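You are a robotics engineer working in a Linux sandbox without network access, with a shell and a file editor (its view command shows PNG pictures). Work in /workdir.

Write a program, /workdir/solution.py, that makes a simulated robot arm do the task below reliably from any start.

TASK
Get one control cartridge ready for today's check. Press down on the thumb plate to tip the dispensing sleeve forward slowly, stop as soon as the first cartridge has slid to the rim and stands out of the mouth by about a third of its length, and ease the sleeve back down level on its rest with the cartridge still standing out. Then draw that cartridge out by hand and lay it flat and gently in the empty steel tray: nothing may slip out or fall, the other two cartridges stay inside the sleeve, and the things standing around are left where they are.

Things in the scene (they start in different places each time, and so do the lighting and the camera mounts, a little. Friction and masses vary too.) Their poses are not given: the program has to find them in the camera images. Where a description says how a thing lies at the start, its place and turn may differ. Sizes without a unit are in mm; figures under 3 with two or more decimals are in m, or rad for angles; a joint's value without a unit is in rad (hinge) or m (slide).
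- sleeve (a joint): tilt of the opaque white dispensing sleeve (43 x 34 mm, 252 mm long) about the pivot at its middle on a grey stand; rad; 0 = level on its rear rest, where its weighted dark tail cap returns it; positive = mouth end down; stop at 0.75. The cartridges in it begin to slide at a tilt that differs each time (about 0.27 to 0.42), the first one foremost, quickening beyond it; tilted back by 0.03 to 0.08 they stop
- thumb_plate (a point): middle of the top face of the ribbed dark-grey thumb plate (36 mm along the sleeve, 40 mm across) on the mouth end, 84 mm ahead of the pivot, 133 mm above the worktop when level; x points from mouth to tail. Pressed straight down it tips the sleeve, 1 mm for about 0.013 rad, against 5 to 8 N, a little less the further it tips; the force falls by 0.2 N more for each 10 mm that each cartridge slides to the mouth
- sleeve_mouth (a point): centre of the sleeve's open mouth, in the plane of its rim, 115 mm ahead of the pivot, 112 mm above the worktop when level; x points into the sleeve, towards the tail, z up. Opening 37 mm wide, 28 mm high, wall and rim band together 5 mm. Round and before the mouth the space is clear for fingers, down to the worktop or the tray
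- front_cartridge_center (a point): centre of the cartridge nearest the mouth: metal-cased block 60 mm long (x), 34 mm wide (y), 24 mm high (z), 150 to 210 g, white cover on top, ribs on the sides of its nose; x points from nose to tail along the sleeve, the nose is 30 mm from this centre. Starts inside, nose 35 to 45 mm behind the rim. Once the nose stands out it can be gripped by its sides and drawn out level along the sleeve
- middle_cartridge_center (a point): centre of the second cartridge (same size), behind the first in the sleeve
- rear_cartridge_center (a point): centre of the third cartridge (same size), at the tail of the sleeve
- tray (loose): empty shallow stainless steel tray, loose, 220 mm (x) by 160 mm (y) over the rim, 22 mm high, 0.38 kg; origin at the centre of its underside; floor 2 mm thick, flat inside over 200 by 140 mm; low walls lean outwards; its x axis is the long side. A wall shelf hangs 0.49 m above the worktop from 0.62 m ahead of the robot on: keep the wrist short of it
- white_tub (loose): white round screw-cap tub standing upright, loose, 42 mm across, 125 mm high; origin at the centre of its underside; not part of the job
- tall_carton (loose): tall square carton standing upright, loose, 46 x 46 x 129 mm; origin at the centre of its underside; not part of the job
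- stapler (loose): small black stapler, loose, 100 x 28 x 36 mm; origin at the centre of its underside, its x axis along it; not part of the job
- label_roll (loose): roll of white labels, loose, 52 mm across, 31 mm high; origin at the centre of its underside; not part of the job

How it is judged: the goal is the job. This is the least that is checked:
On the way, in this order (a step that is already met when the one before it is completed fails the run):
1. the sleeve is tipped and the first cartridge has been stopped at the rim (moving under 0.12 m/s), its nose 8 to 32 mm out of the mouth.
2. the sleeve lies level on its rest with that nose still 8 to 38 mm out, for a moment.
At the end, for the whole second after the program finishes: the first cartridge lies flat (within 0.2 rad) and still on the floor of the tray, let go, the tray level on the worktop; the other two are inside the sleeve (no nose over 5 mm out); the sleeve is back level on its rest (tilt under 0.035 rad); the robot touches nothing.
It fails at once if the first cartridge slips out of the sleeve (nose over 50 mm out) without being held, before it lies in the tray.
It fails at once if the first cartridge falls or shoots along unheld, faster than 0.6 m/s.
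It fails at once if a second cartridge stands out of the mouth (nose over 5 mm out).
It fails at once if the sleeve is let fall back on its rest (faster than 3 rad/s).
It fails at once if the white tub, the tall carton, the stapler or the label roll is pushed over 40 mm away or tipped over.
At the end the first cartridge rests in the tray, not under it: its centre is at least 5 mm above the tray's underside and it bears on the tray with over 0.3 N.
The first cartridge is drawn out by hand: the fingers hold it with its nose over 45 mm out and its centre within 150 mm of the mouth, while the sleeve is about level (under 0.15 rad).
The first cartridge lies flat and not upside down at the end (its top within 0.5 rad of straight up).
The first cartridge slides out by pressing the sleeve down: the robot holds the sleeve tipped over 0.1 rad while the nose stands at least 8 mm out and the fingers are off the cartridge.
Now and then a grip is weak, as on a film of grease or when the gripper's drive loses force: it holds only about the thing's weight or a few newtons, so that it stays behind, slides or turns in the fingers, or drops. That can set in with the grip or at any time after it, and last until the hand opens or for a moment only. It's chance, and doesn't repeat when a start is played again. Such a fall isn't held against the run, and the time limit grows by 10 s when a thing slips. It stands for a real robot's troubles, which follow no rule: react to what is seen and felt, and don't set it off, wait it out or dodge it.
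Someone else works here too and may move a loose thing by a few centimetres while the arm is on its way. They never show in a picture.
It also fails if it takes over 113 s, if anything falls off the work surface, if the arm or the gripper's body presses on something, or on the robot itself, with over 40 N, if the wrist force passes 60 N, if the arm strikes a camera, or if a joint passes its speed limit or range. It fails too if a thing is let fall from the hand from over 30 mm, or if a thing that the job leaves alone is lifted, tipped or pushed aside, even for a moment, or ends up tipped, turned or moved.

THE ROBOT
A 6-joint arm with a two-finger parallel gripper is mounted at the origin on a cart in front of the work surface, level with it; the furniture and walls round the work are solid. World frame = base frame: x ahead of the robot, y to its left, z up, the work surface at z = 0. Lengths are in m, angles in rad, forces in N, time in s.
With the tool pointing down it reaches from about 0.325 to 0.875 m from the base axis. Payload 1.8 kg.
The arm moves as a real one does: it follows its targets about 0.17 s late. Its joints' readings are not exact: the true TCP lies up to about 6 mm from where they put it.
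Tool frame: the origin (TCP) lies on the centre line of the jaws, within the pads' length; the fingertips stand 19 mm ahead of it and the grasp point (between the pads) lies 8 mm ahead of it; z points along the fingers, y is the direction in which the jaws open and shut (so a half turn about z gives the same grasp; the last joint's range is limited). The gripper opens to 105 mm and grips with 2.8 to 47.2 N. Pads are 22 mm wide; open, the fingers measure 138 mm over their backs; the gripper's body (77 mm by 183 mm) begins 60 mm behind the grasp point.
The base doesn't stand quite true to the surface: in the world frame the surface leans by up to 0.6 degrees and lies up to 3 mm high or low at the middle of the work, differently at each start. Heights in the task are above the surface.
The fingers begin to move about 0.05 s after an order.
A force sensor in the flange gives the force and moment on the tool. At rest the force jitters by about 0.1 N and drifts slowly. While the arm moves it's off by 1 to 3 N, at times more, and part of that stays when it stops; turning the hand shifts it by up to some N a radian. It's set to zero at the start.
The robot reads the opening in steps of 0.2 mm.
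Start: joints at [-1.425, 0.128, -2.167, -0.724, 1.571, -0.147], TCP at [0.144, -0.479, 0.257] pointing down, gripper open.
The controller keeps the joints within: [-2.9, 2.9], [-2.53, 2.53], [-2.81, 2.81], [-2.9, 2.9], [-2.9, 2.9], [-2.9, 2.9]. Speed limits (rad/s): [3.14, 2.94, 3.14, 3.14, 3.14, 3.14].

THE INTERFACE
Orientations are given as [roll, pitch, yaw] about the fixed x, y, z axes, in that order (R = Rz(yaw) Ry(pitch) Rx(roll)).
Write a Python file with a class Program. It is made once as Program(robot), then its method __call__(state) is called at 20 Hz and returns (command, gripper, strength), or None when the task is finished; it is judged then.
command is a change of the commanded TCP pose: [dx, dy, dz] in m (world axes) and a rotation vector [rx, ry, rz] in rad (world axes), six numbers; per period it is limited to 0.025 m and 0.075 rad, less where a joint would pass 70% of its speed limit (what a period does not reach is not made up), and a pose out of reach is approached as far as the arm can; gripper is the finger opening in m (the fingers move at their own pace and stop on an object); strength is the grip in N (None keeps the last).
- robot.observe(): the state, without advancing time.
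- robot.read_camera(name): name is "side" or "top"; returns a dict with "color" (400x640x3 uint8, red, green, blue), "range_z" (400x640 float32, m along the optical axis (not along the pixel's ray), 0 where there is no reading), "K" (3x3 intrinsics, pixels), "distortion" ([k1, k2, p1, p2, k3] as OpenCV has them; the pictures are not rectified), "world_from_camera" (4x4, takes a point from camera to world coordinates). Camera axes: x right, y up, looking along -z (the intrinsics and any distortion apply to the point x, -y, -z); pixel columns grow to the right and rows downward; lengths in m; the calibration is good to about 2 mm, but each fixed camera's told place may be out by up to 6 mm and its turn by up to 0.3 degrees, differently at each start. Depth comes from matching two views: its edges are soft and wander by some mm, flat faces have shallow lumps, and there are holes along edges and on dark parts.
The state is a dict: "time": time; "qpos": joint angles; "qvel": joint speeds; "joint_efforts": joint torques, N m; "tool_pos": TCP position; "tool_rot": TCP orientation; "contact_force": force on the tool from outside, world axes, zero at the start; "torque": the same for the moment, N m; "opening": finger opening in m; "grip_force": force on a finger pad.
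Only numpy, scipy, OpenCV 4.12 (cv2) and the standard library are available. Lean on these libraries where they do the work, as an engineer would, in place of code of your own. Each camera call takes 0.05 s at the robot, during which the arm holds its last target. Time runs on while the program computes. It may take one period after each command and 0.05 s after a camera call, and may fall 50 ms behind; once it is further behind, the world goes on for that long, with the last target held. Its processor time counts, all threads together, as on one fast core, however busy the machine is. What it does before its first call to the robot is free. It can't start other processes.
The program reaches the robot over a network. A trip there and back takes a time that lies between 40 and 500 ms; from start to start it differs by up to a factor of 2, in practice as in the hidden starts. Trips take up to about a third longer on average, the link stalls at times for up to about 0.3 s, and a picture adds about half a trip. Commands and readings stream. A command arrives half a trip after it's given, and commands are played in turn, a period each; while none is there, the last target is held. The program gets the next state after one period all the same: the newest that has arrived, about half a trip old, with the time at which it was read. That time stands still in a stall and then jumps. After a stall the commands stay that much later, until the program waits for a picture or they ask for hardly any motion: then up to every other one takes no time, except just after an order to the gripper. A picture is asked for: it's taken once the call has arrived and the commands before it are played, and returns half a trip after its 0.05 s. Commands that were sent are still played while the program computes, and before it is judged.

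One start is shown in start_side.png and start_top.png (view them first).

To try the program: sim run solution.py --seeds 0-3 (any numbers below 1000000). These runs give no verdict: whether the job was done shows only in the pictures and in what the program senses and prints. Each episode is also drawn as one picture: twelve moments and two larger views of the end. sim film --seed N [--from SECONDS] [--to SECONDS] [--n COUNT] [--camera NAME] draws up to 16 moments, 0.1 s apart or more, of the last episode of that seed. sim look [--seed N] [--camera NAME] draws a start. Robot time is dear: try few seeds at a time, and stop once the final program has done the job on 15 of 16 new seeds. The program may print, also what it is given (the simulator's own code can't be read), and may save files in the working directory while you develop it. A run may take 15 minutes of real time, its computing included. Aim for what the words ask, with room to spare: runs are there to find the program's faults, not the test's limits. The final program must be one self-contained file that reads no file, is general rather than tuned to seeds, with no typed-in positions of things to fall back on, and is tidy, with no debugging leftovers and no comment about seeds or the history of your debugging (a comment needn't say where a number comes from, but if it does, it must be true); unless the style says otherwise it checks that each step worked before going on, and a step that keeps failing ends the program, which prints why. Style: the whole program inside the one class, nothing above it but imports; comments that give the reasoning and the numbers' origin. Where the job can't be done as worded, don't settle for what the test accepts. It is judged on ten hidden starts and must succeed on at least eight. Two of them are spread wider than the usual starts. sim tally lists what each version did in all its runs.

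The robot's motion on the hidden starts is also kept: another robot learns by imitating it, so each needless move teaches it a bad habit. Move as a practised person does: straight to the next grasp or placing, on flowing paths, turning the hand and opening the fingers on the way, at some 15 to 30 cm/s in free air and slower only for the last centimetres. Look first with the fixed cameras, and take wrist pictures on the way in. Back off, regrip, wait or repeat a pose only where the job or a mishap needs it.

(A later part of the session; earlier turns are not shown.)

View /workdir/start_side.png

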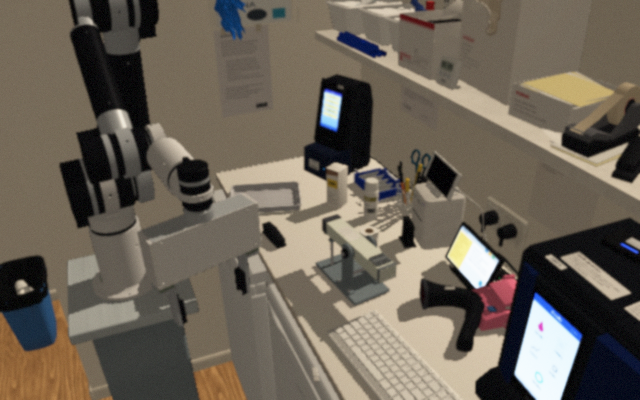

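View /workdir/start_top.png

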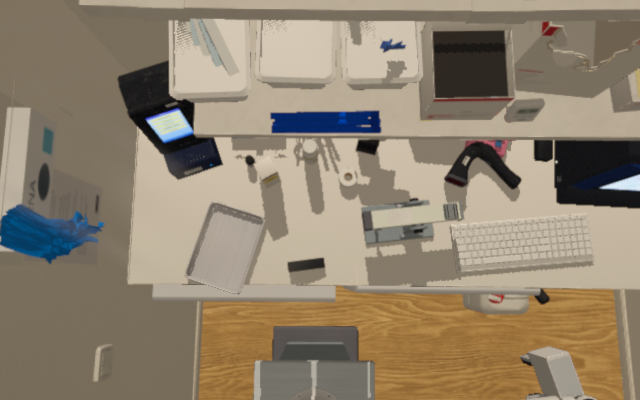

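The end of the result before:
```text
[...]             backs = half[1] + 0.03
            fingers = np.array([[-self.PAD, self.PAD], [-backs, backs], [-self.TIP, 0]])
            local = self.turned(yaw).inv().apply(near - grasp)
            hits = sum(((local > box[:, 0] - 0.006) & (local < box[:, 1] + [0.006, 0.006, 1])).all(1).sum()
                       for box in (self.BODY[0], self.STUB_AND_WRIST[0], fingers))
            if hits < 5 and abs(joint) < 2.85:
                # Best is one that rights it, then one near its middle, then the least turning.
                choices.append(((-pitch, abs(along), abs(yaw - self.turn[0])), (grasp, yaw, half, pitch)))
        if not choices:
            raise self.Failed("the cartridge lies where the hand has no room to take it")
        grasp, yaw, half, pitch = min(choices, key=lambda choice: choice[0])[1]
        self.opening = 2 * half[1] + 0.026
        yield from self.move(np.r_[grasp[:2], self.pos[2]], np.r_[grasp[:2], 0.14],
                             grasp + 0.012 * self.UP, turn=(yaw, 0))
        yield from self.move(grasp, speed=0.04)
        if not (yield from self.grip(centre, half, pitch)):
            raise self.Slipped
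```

```bash
cd /workdir && sim run solution.py --seeds 208-211 > last.txt; cat last.txt; python3 ends.py; cat ends.py
```

```text
seed 208: ran (30.72 s, 0.5 s of it while the program computed)
  peaks (forces smoothed over 0.04 s; joint_speed as a share of its limit): {'wrist_N': 15.22, 'joint_speed': 0.22}
seed 209: ran (34.43 s, 0.53 s of it while the program computed)
  peaks (forces smoothed over 0.04 s; joint_speed as a share of its limit): {'wrist_N': 13.74, 'joint_speed': 0.27}
seed 210: ran (32.15 s, 0.54 s of it while the program computed)
  peaks (forces smoothed over 0.04 s; joint_speed as a share of its limit): {'wrist_N': 11.23, 'joint_speed': 0.21}; upsets: ['tray was moved 23 mm at 25.8 s']
seed 211: ran (37.08 s, 0.49 s of it while the program computed)
  peaks (forces smoothed over 0.04 s; joint_speed as a share of its limit): {'wrist_N': 10.81, 'joint_speed': 0.22}; upsets: ['tray was moved 22 mm at 29.7 s']
seed 208 drawn, picture: /workdir/pics/film_69_208.png
seed 209 drawn, picture: /workdir/pics/film_69_209.png
seed 210 drawn, picture: /workdir/pics/film_69_210.png
seed 211 drawn, picture: /workdir/pics/film_69_211.png
4 run
import cv2,re,numpy as np
F=re.findall(r'seed (\d+) drawn, picture: (\S+)',open('last.txt').read());o=[]
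for s,f in F:
    i=cv2.imread(f);a=np.hstack([i[820:1010,90:470],i[830:1020,780:990]]);a=cv2.resize(a,None,fx=1.6,fy=1.6,interpolation=2);cv2.putText(a,s,(5,25),0,.8,(0,0,255),2);o.append(a)
if len(o)%2:o.append(o[0]*0)
cv2.imwrite('pics/e.png',np.vstack([np.hstack(o[i:i+2]) for i in range(0,len(o),2)]))
```

View /workdir/pics/e.png

View /workdir/pics/film_69_210.png

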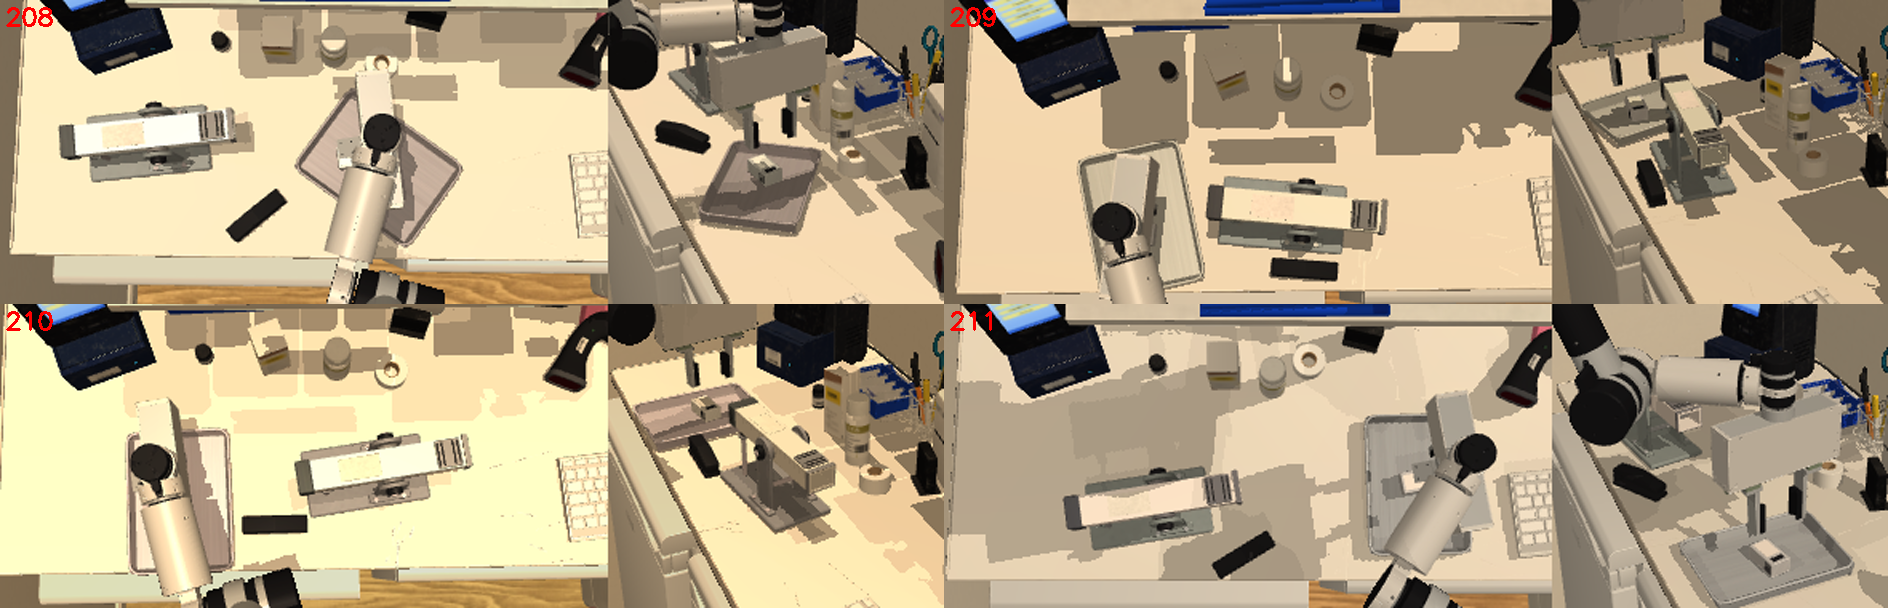

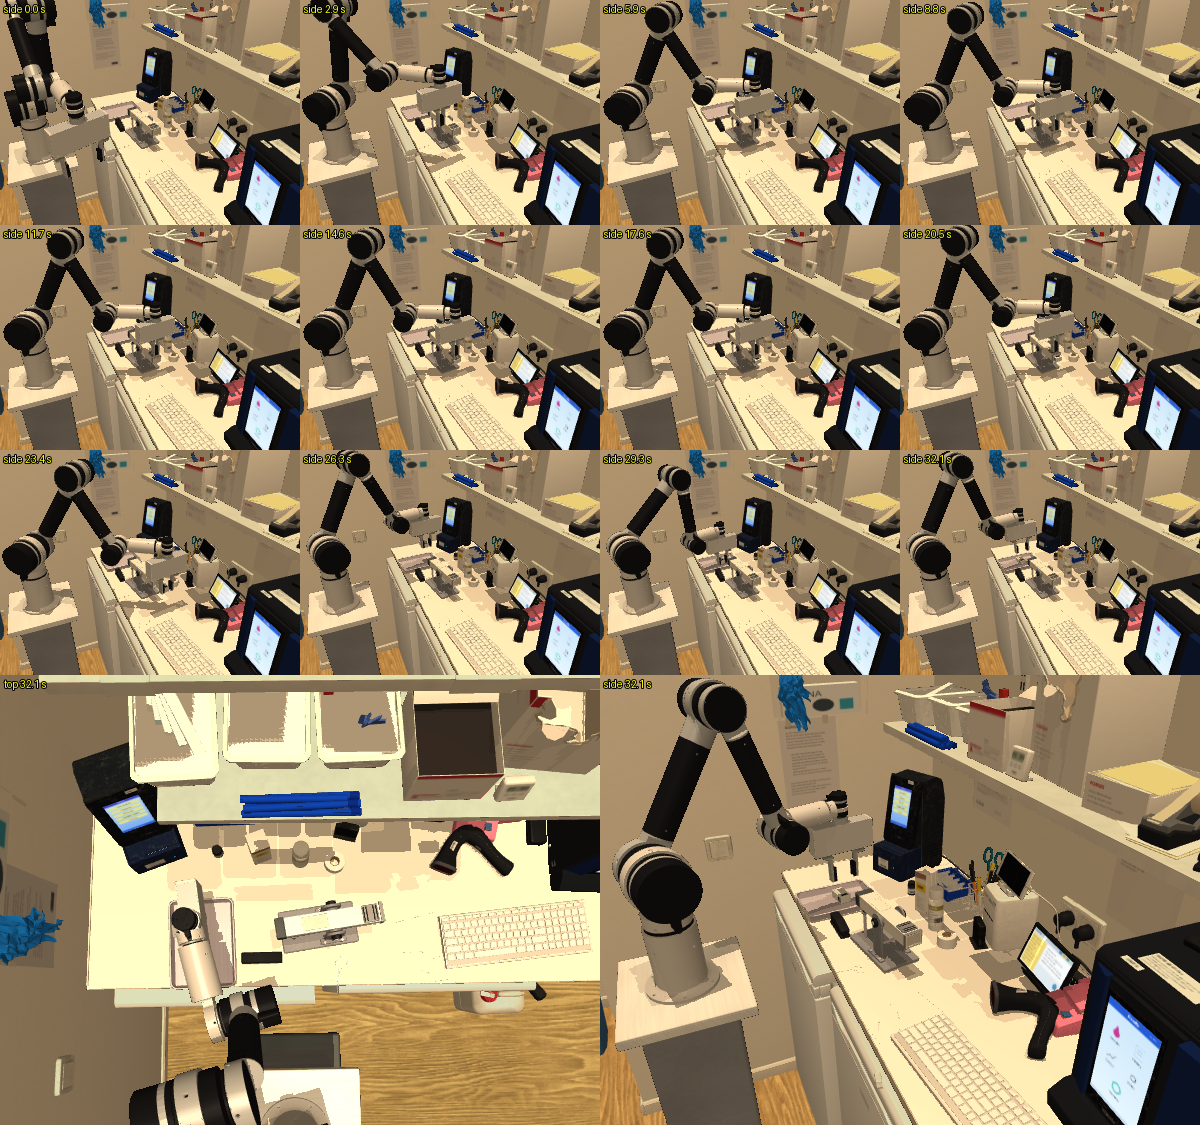

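```bash
cd /workdir && sim run solution.py --seeds 212-215 > last.txt; cat last.txt; python3 ends.py
```

View /workdir/pics/e.png

```text
seed 212: ran (31.37 s, 0.44 s of it while the program computed)
  peaks (forces smoothed over 0.04 s; joint_speed as a share of its limit): {'wrist_N': 8.75, 'joint_speed': 0.18}
  printed:
    Stopped at 29.6 s: a cartridge has fallen out of the sleeve.
seed 213: ran (30.61 s, 0.51 s of it while the program computed)
  peaks (forces smoothed over 0.04 s; joint_speed as a share of its limit): {'wrist_N': 15.39, 'joint_speed': 0.21}
seed 214: ran (34.14 s, 0.42 s of it while the program computed)
  peaks (forces smoothed over 0.04 s; joint_speed as a share of its limit): {'wrist_N': 13.34, 'joint_speed': 0.21}; upsets: ['tray was moved 24 mm at 2.9 s']
seed 215: ran (38.36 s, 0.47 s of it while the program computed)
  peaks (forces smoothed over 0.04 s; joint_speed as a share of its limit): {'wrist_N': 13.66, 'joint_speed': 0.22}; upsets: ['tray was moved 25 mm at 3.3 s']
seed 212 drawn, picture: /workdir/pics/film_73_212.png
seed 213 drawn, picture: /workdir/pics/film_73_213.png
seed 214 drawn, picture: /workdir/pics/film_73_214.png
seed 215 drawn, picture: /workdir/pics/film_73_215.png
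4 run
```

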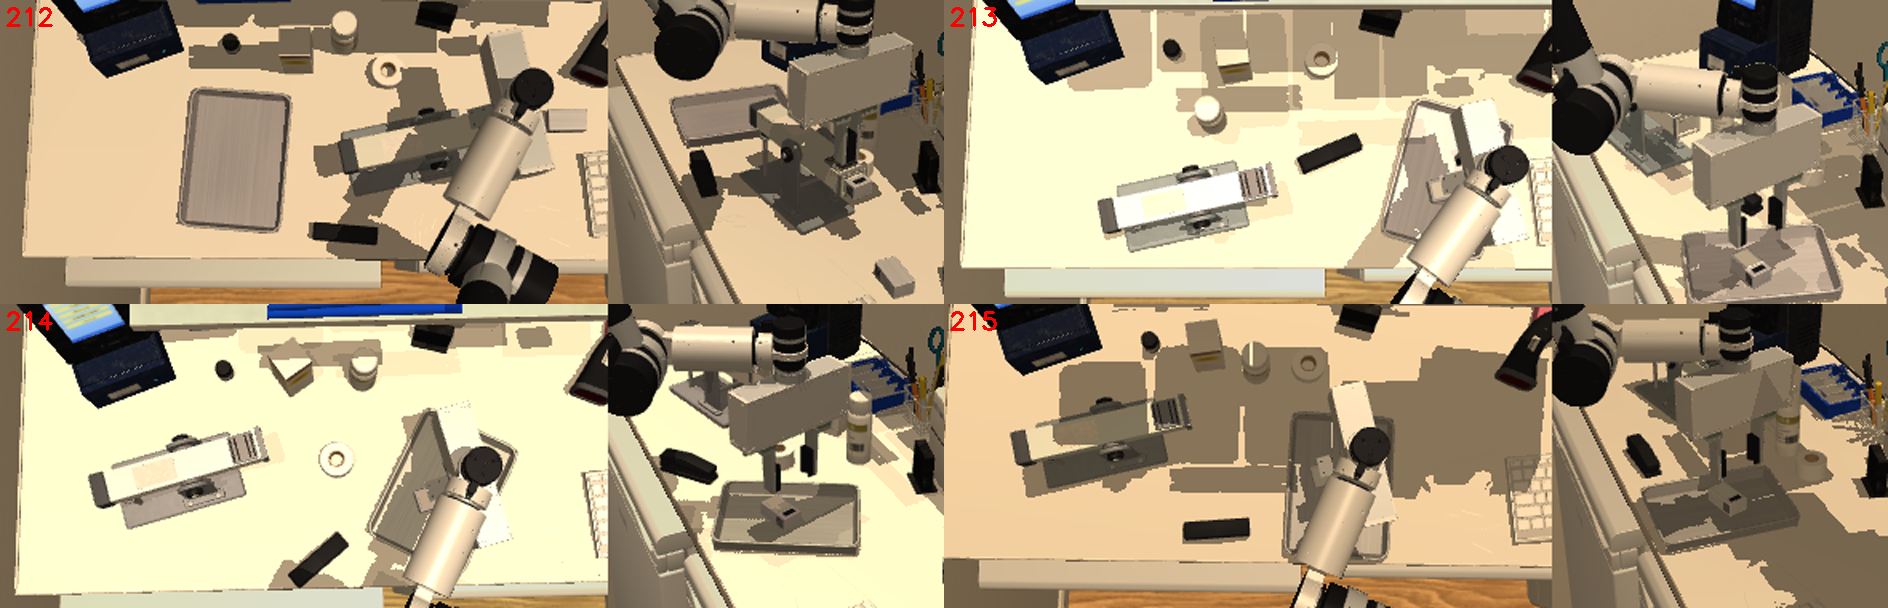

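```bash
cd /workdir && sim film --seed 212 --from 24 --to 28.5 --n 16 --camera side; sim tally | tail -20; cat wrap.py; cat dips.py
```

```text
picture: /workdir/pics/part_3_212.png
versions 1-3: 12 runs
version 4, dev.py: 4 runs, on seeds 0-3; peak wrist force 78 N, highest fall 11 mm, largest shift of a thing to be left alone 2 mm
version 5, dev.py: 4 runs, on seeds 4-7; peak wrist force 12 N, highest fall 17 mm, largest shift of a thing to be left alone 0 mm
version 6, dev.py: 4 runs, on seeds 1,4-6; peak wrist force 11 N, highest fall 10 mm, largest shift of a thing to be left alone 0 mm
version 7, dev.py: 4 runs, on seeds 1-2,5,7; peak wrist force 23 N, highest fall 17 mm, largest shift of a thing to be left alone 0 mm
version 8, dev.py: 4 runs, on seeds 1-2,5,7; peak wrist force 15 N, highest fall 17 mm, largest shift of a thing to be left alone 0 mm
version 9, dev.py: 4 runs, on seeds 0-3; peak wrist force 16 N, highest fall 0 mm, largest shift of a thing to be left alone 0 mm
version 10, dev.py: 4 runs, on seeds 0-3; peak wrist force 14 N, highest fall 90 mm, largest shift of a thing to be left alone 0 mm
version 11, dev.py: 6 runs, on seeds 1,3-7; peak wrist force 22 N, highest fall 171 mm, largest shift of a thing to be left alone 98 mm
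version 12, dev.py: 8 runs, on seeds 100-107; peak wrist force 17 N, highest fall 1 mm, largest shift of a thing to be left alone 0 mm
version 13, dev.py: 3 runs, on seeds 103,105,107; peak wrist force 11 N, highest fall 20 mm, largest shift of a thing to be left alone 40 mm
version 14, dev.py: 8 runs, on seeds 200-207; peak wrist force 18 N, highest fall 1 mm, largest shift of a thing to be left alone 0 mm
version 15, solution.py as it stands: 8 runs, on seeds 208-215; peak wrist force 15 N, highest fall 24 mm, largest shift of a thing to be left alone 0 mm

import pickle,traceback
np.set_printoptions(precision=4,suppress=True,linewidth=200,legacy='1.25')
class Tap:
    def __init__(s,r,L): s.r=r;s.L=L
    def observe(s): return s.r.observe()
    def read_camera(s,n):
        c=s.r.read_camera(n);s.L.append((n,dict(c,st=s.r.observe())));return c
class Program(Base):
    def __init__(s,r): s.L=[];super().__init__(Tap(r,s.L))
    def note(s,*a):
        s.L.append(('note',(s.state['time'],)+a));print('%.2f'%s.state['time'],*[round(x,4) if isinstance(x,float) else x for x in a])
    def __call__(s,st):
        try: o=super().__call__(st)
        except Exception: print(traceback.format_exc());o=None
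        s.L.append(('st',dict(st,cmd=s.pos.copy())))
        if o is None or st['time']>110:
            k='%.5f'%s.L[0][1]['world_from_camera'][0,3];print('log',k)
            for j in range(0,len(s.L),400):
                with open('/workdir/data/r_%s.%02d'%(k,j//400),'wb') as f:
                    for x in s.L[j:j+400]: pickle.dump(x,f)
            open('/workdir/data/r_%s.%02d'%(k,j//400+1),'wb').close()
            return None
        return o
from u import *
import sys
for k in sys.argv[1:]:
    L=load(k);I=[i for i,x in enumerate(L) if x[0]=='note' and x[1][1]=='dip'];print(k)
    for i in I:
        S=[v for m,v in L[i:] if m=='st'][:19];t=np.array([s['time'] for s in S]);z=np.array([s['tool_pos'][2] for s in S])*1e3;c=min(s['cmd'][2] for s in S)*1e3
        T=np.arange(t[0],t[-1],.005);Z=np.interp(T,t,z);N=[v for m,v in L[i+1:] if m=='note'][:2]
        if L[i][1][4]<5.7:print('%.1f F %.2f cmd %.1f low %.1f (%.1f) width %.2f gap %.2f@%d dq3 %.1f dq1 %.1f e3 %.0f'%(t[0],L[i][1][4],c,z.min(),z.min()-c,(Z<z.min()+2).sum()*.005,np.diff(t)[3:14].max(),np.diff(t)[3:14].argmax()+3,1e3*(S[-1]['qpos'][2]-S[0]['qpos'][2]),1e3*(S[-1]['qpos'][0]-S[0]['qpos'][0]),S[0]['joint_efforts'][2]),'-> nose',N[0][3][0] if N[0][4]>25 else None)
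```

View /workdir/pics/part_3_212.png

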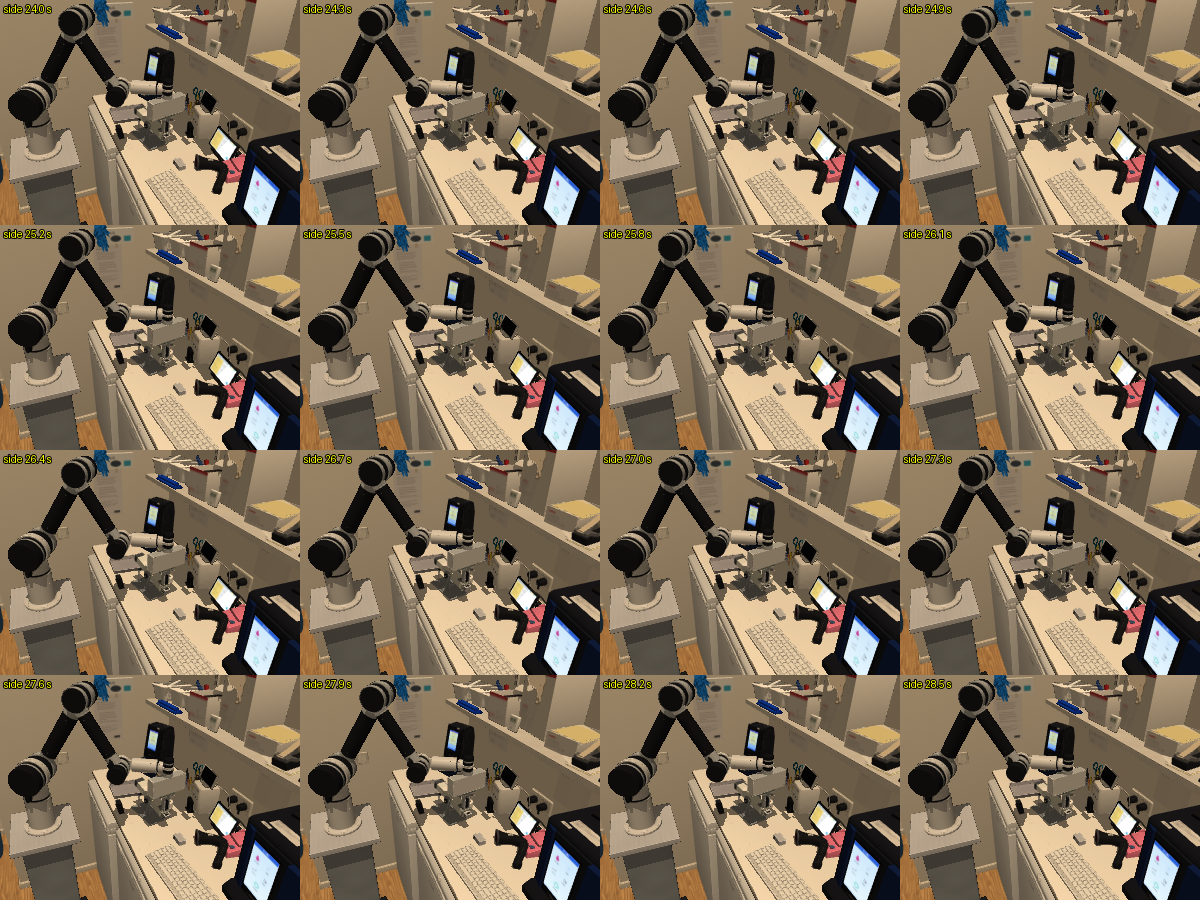

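```bash
cd /workdir && sim film --seed 212 --from 12 --to 24 --n 16 --camera side > f.txt; cat f.txt; cat > crop.py <<'E'
import cv2,numpy as np
f=open('f.txt').read().split()[-1];i=cv2.imread(f);o=[]
for r in range(i.shape[0]//225):
    row=[]
    for c in range(4):
        t=i[r*225:(r+1)*225,c*300:(c+1)*300];a=cv2.resize(t[110:175,130:200],None,fx=5,fy=4,interpolation=cv2.INTER_CUBIC);a[:14,:60]=t[:14,:60];row.append(a)
    o.append(np.hstack(row))
cv2.imwrite('pics/c.png',np.vstack(o))
E
python3 crop.py
```

View /workdir/pics/c.png

```text
picture: /workdir/pics/part_4_212.png
```

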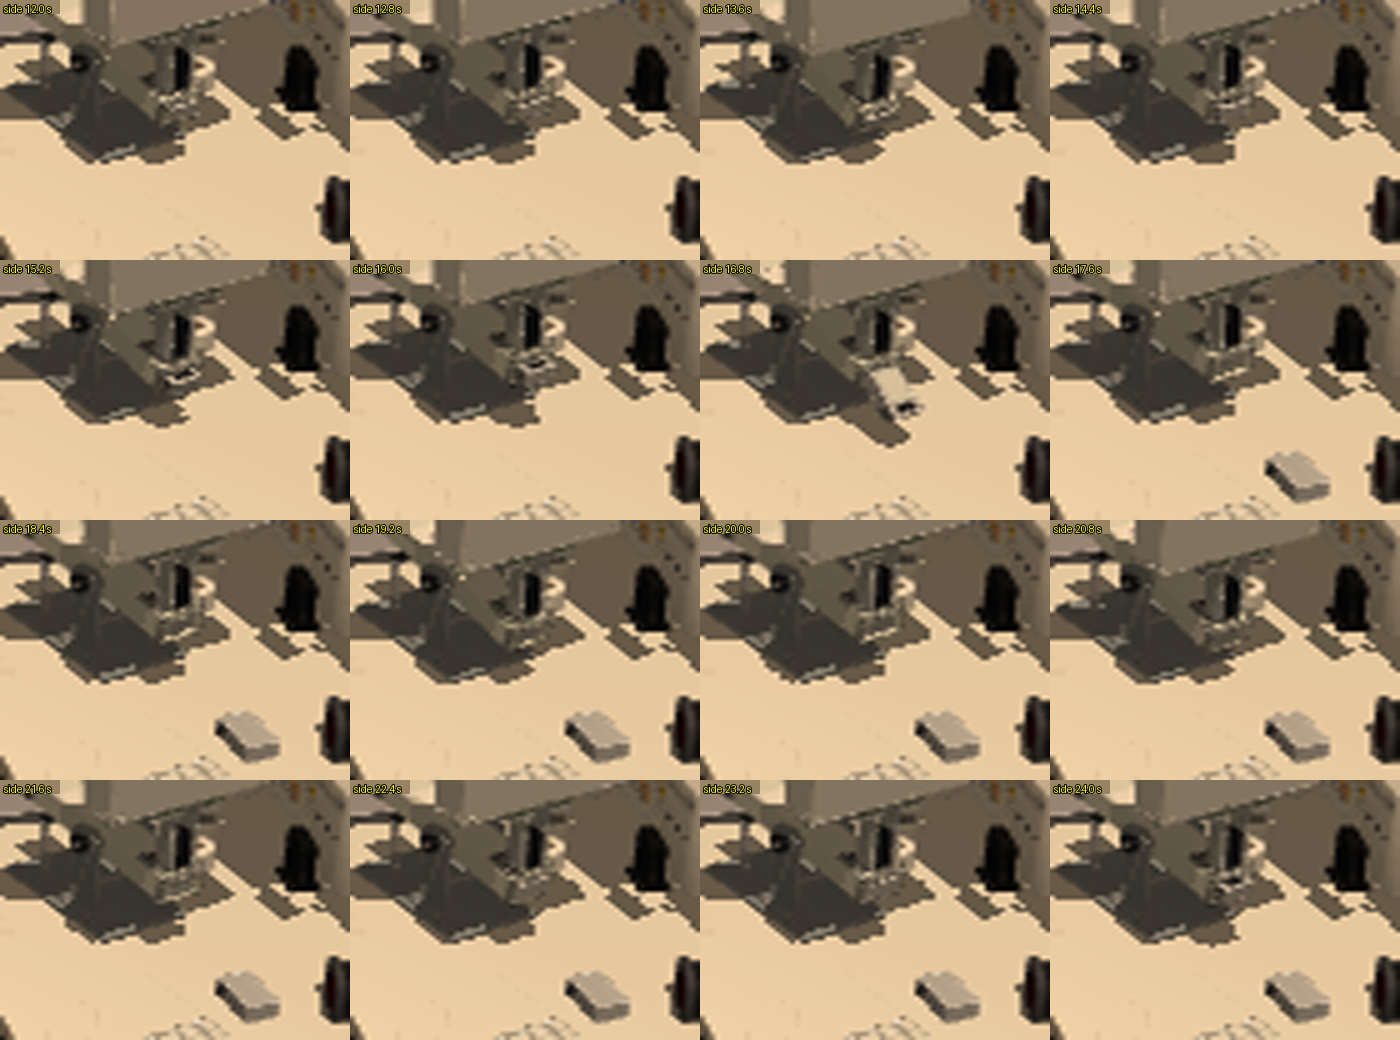

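```bash
cd /workdir && for w in "14.5 16.0" "15.9 17.4" "12.9 14.4"; do set -- $w; sim film --seed 212 --from $1 --to $2 --n 16 --camera side > f.txt; python3 - $1 <<'E'
import cv2,numpy as np,sys
f=open('f.txt').read().split()[-1];i=cv2.imread(f,0).astype(np.float32)
import os
T=[i[r*225:(r+1)*225,c*300:(c+1)*300] for r in range(4) for c in range(4)]
if sys.argv[1]=='14.5': np.save('ref.npy',T[0])
ref=cv2.resize(np.load('ref.npy')[92:116,148:176],None,fx=8,fy=8,interpolation=2)
o=[]
for k,t in enumerate(T):
    m=cv2.matchTemplate(cv2.resize(t[82:126,143:181],None,fx=8,fy=8,interpolation=2),ref,cv2.TM_CCOEFF_NORMED);o.append('%.1f:%.1f'%(float(sys.argv[1])+k*.1,cv2.minMaxLoc(m)[3][1]/8-10))
print(*o)
E
[ $1 = 15.9 ] && python3 crop.py; done
```

View /workdir/pics/c.png

```text
14.5:0.0 14.6:0.0 14.7:0.0 14.8:0.1 14.9:1.2 15.0:3.0 15.1:3.2 15.2:2.6 15.3:1.1 15.4:0.1 15.5:0.0 15.6:0.0 15.7:0.1 15.8:0.1 15.9:0.1 16.0:0.1
15.9:0.1 16.0:0.1 16.1:0.1 16.2:0.1 16.3:1.1 16.4:2.9 16.5:3.6 16.6:3.6 16.7:3.1 16.8:1.6 16.9:0.0 17.0:-0.2 17.1:-0.2 17.2:-0.2 17.3:-0.1 17.4:-0.1
12.9:0.0 13.0:0.0 13.1:0.0 13.2:0.0 13.3:0.0 13.4:0.1 13.5:1.4 13.6:2.9 13.7:3.1 13.8:2.4 13.9:1.0 14.0:0.0 14.1:0.0 14.2:0.0 14.3:0.0 14.4:0.0
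```

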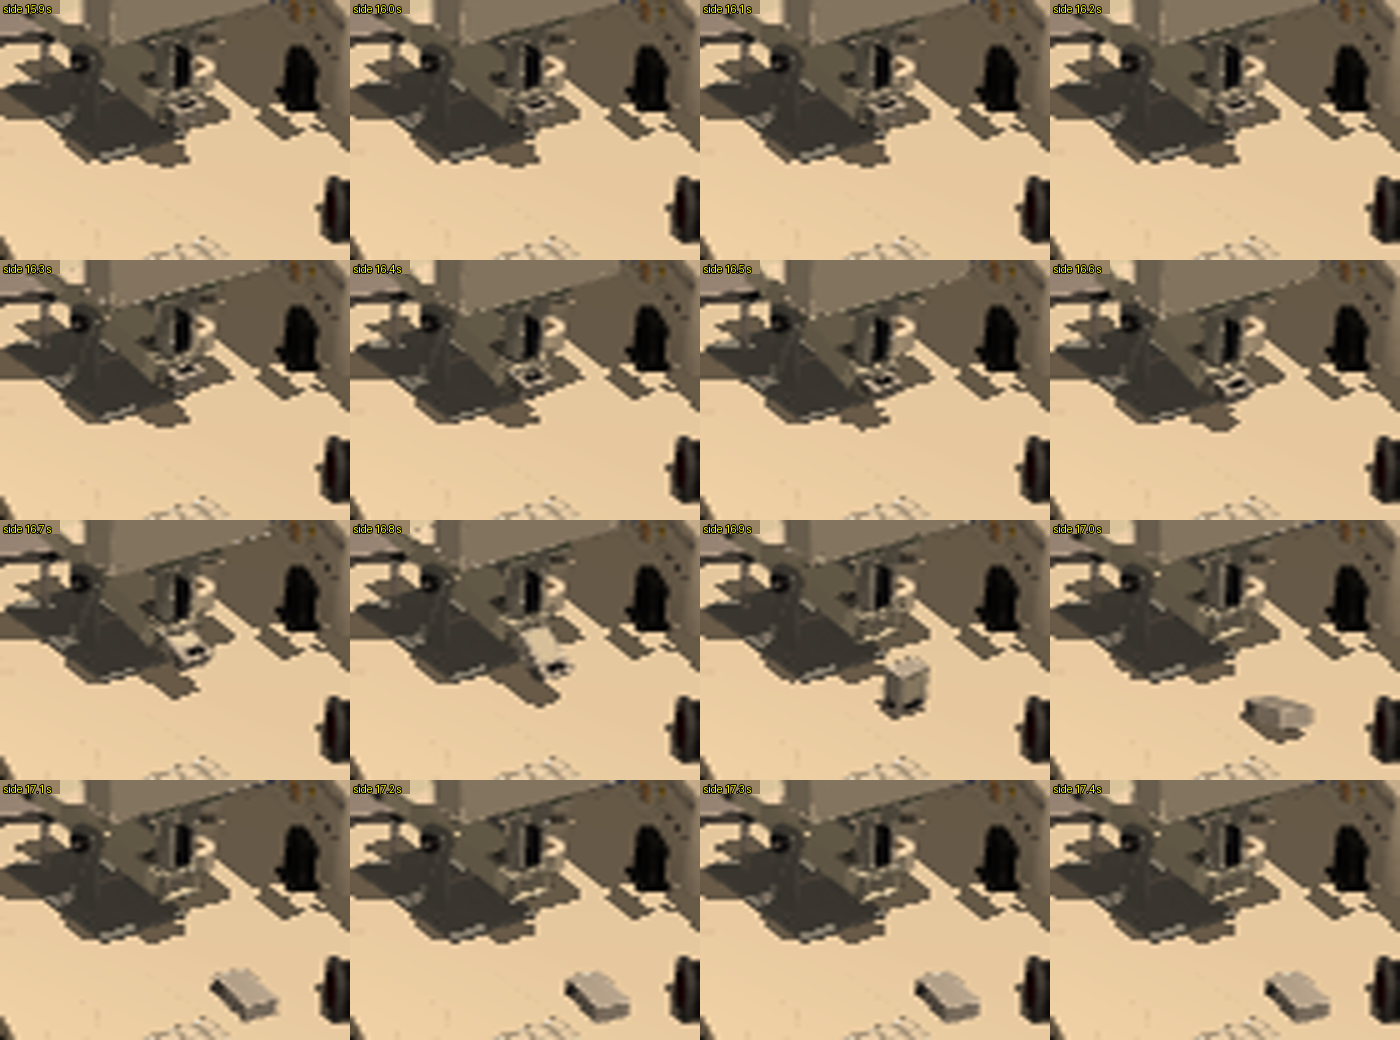

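```bash
cd /workdir && diff <(grep -v "self.note(" dev.py | head -n $(wc -l < solution.py)) solution.py; grep -nE "open\(|pickle|seed" solution.py; ls -l solution.py dev.py
```

```text
14c14
< class Base:
---
> class Program:
-rw-r--r-- 1 agent agent 47638 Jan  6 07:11 dev.py
-rw-r--r-- 1 agent agent 45375 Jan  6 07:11 solution.py
```

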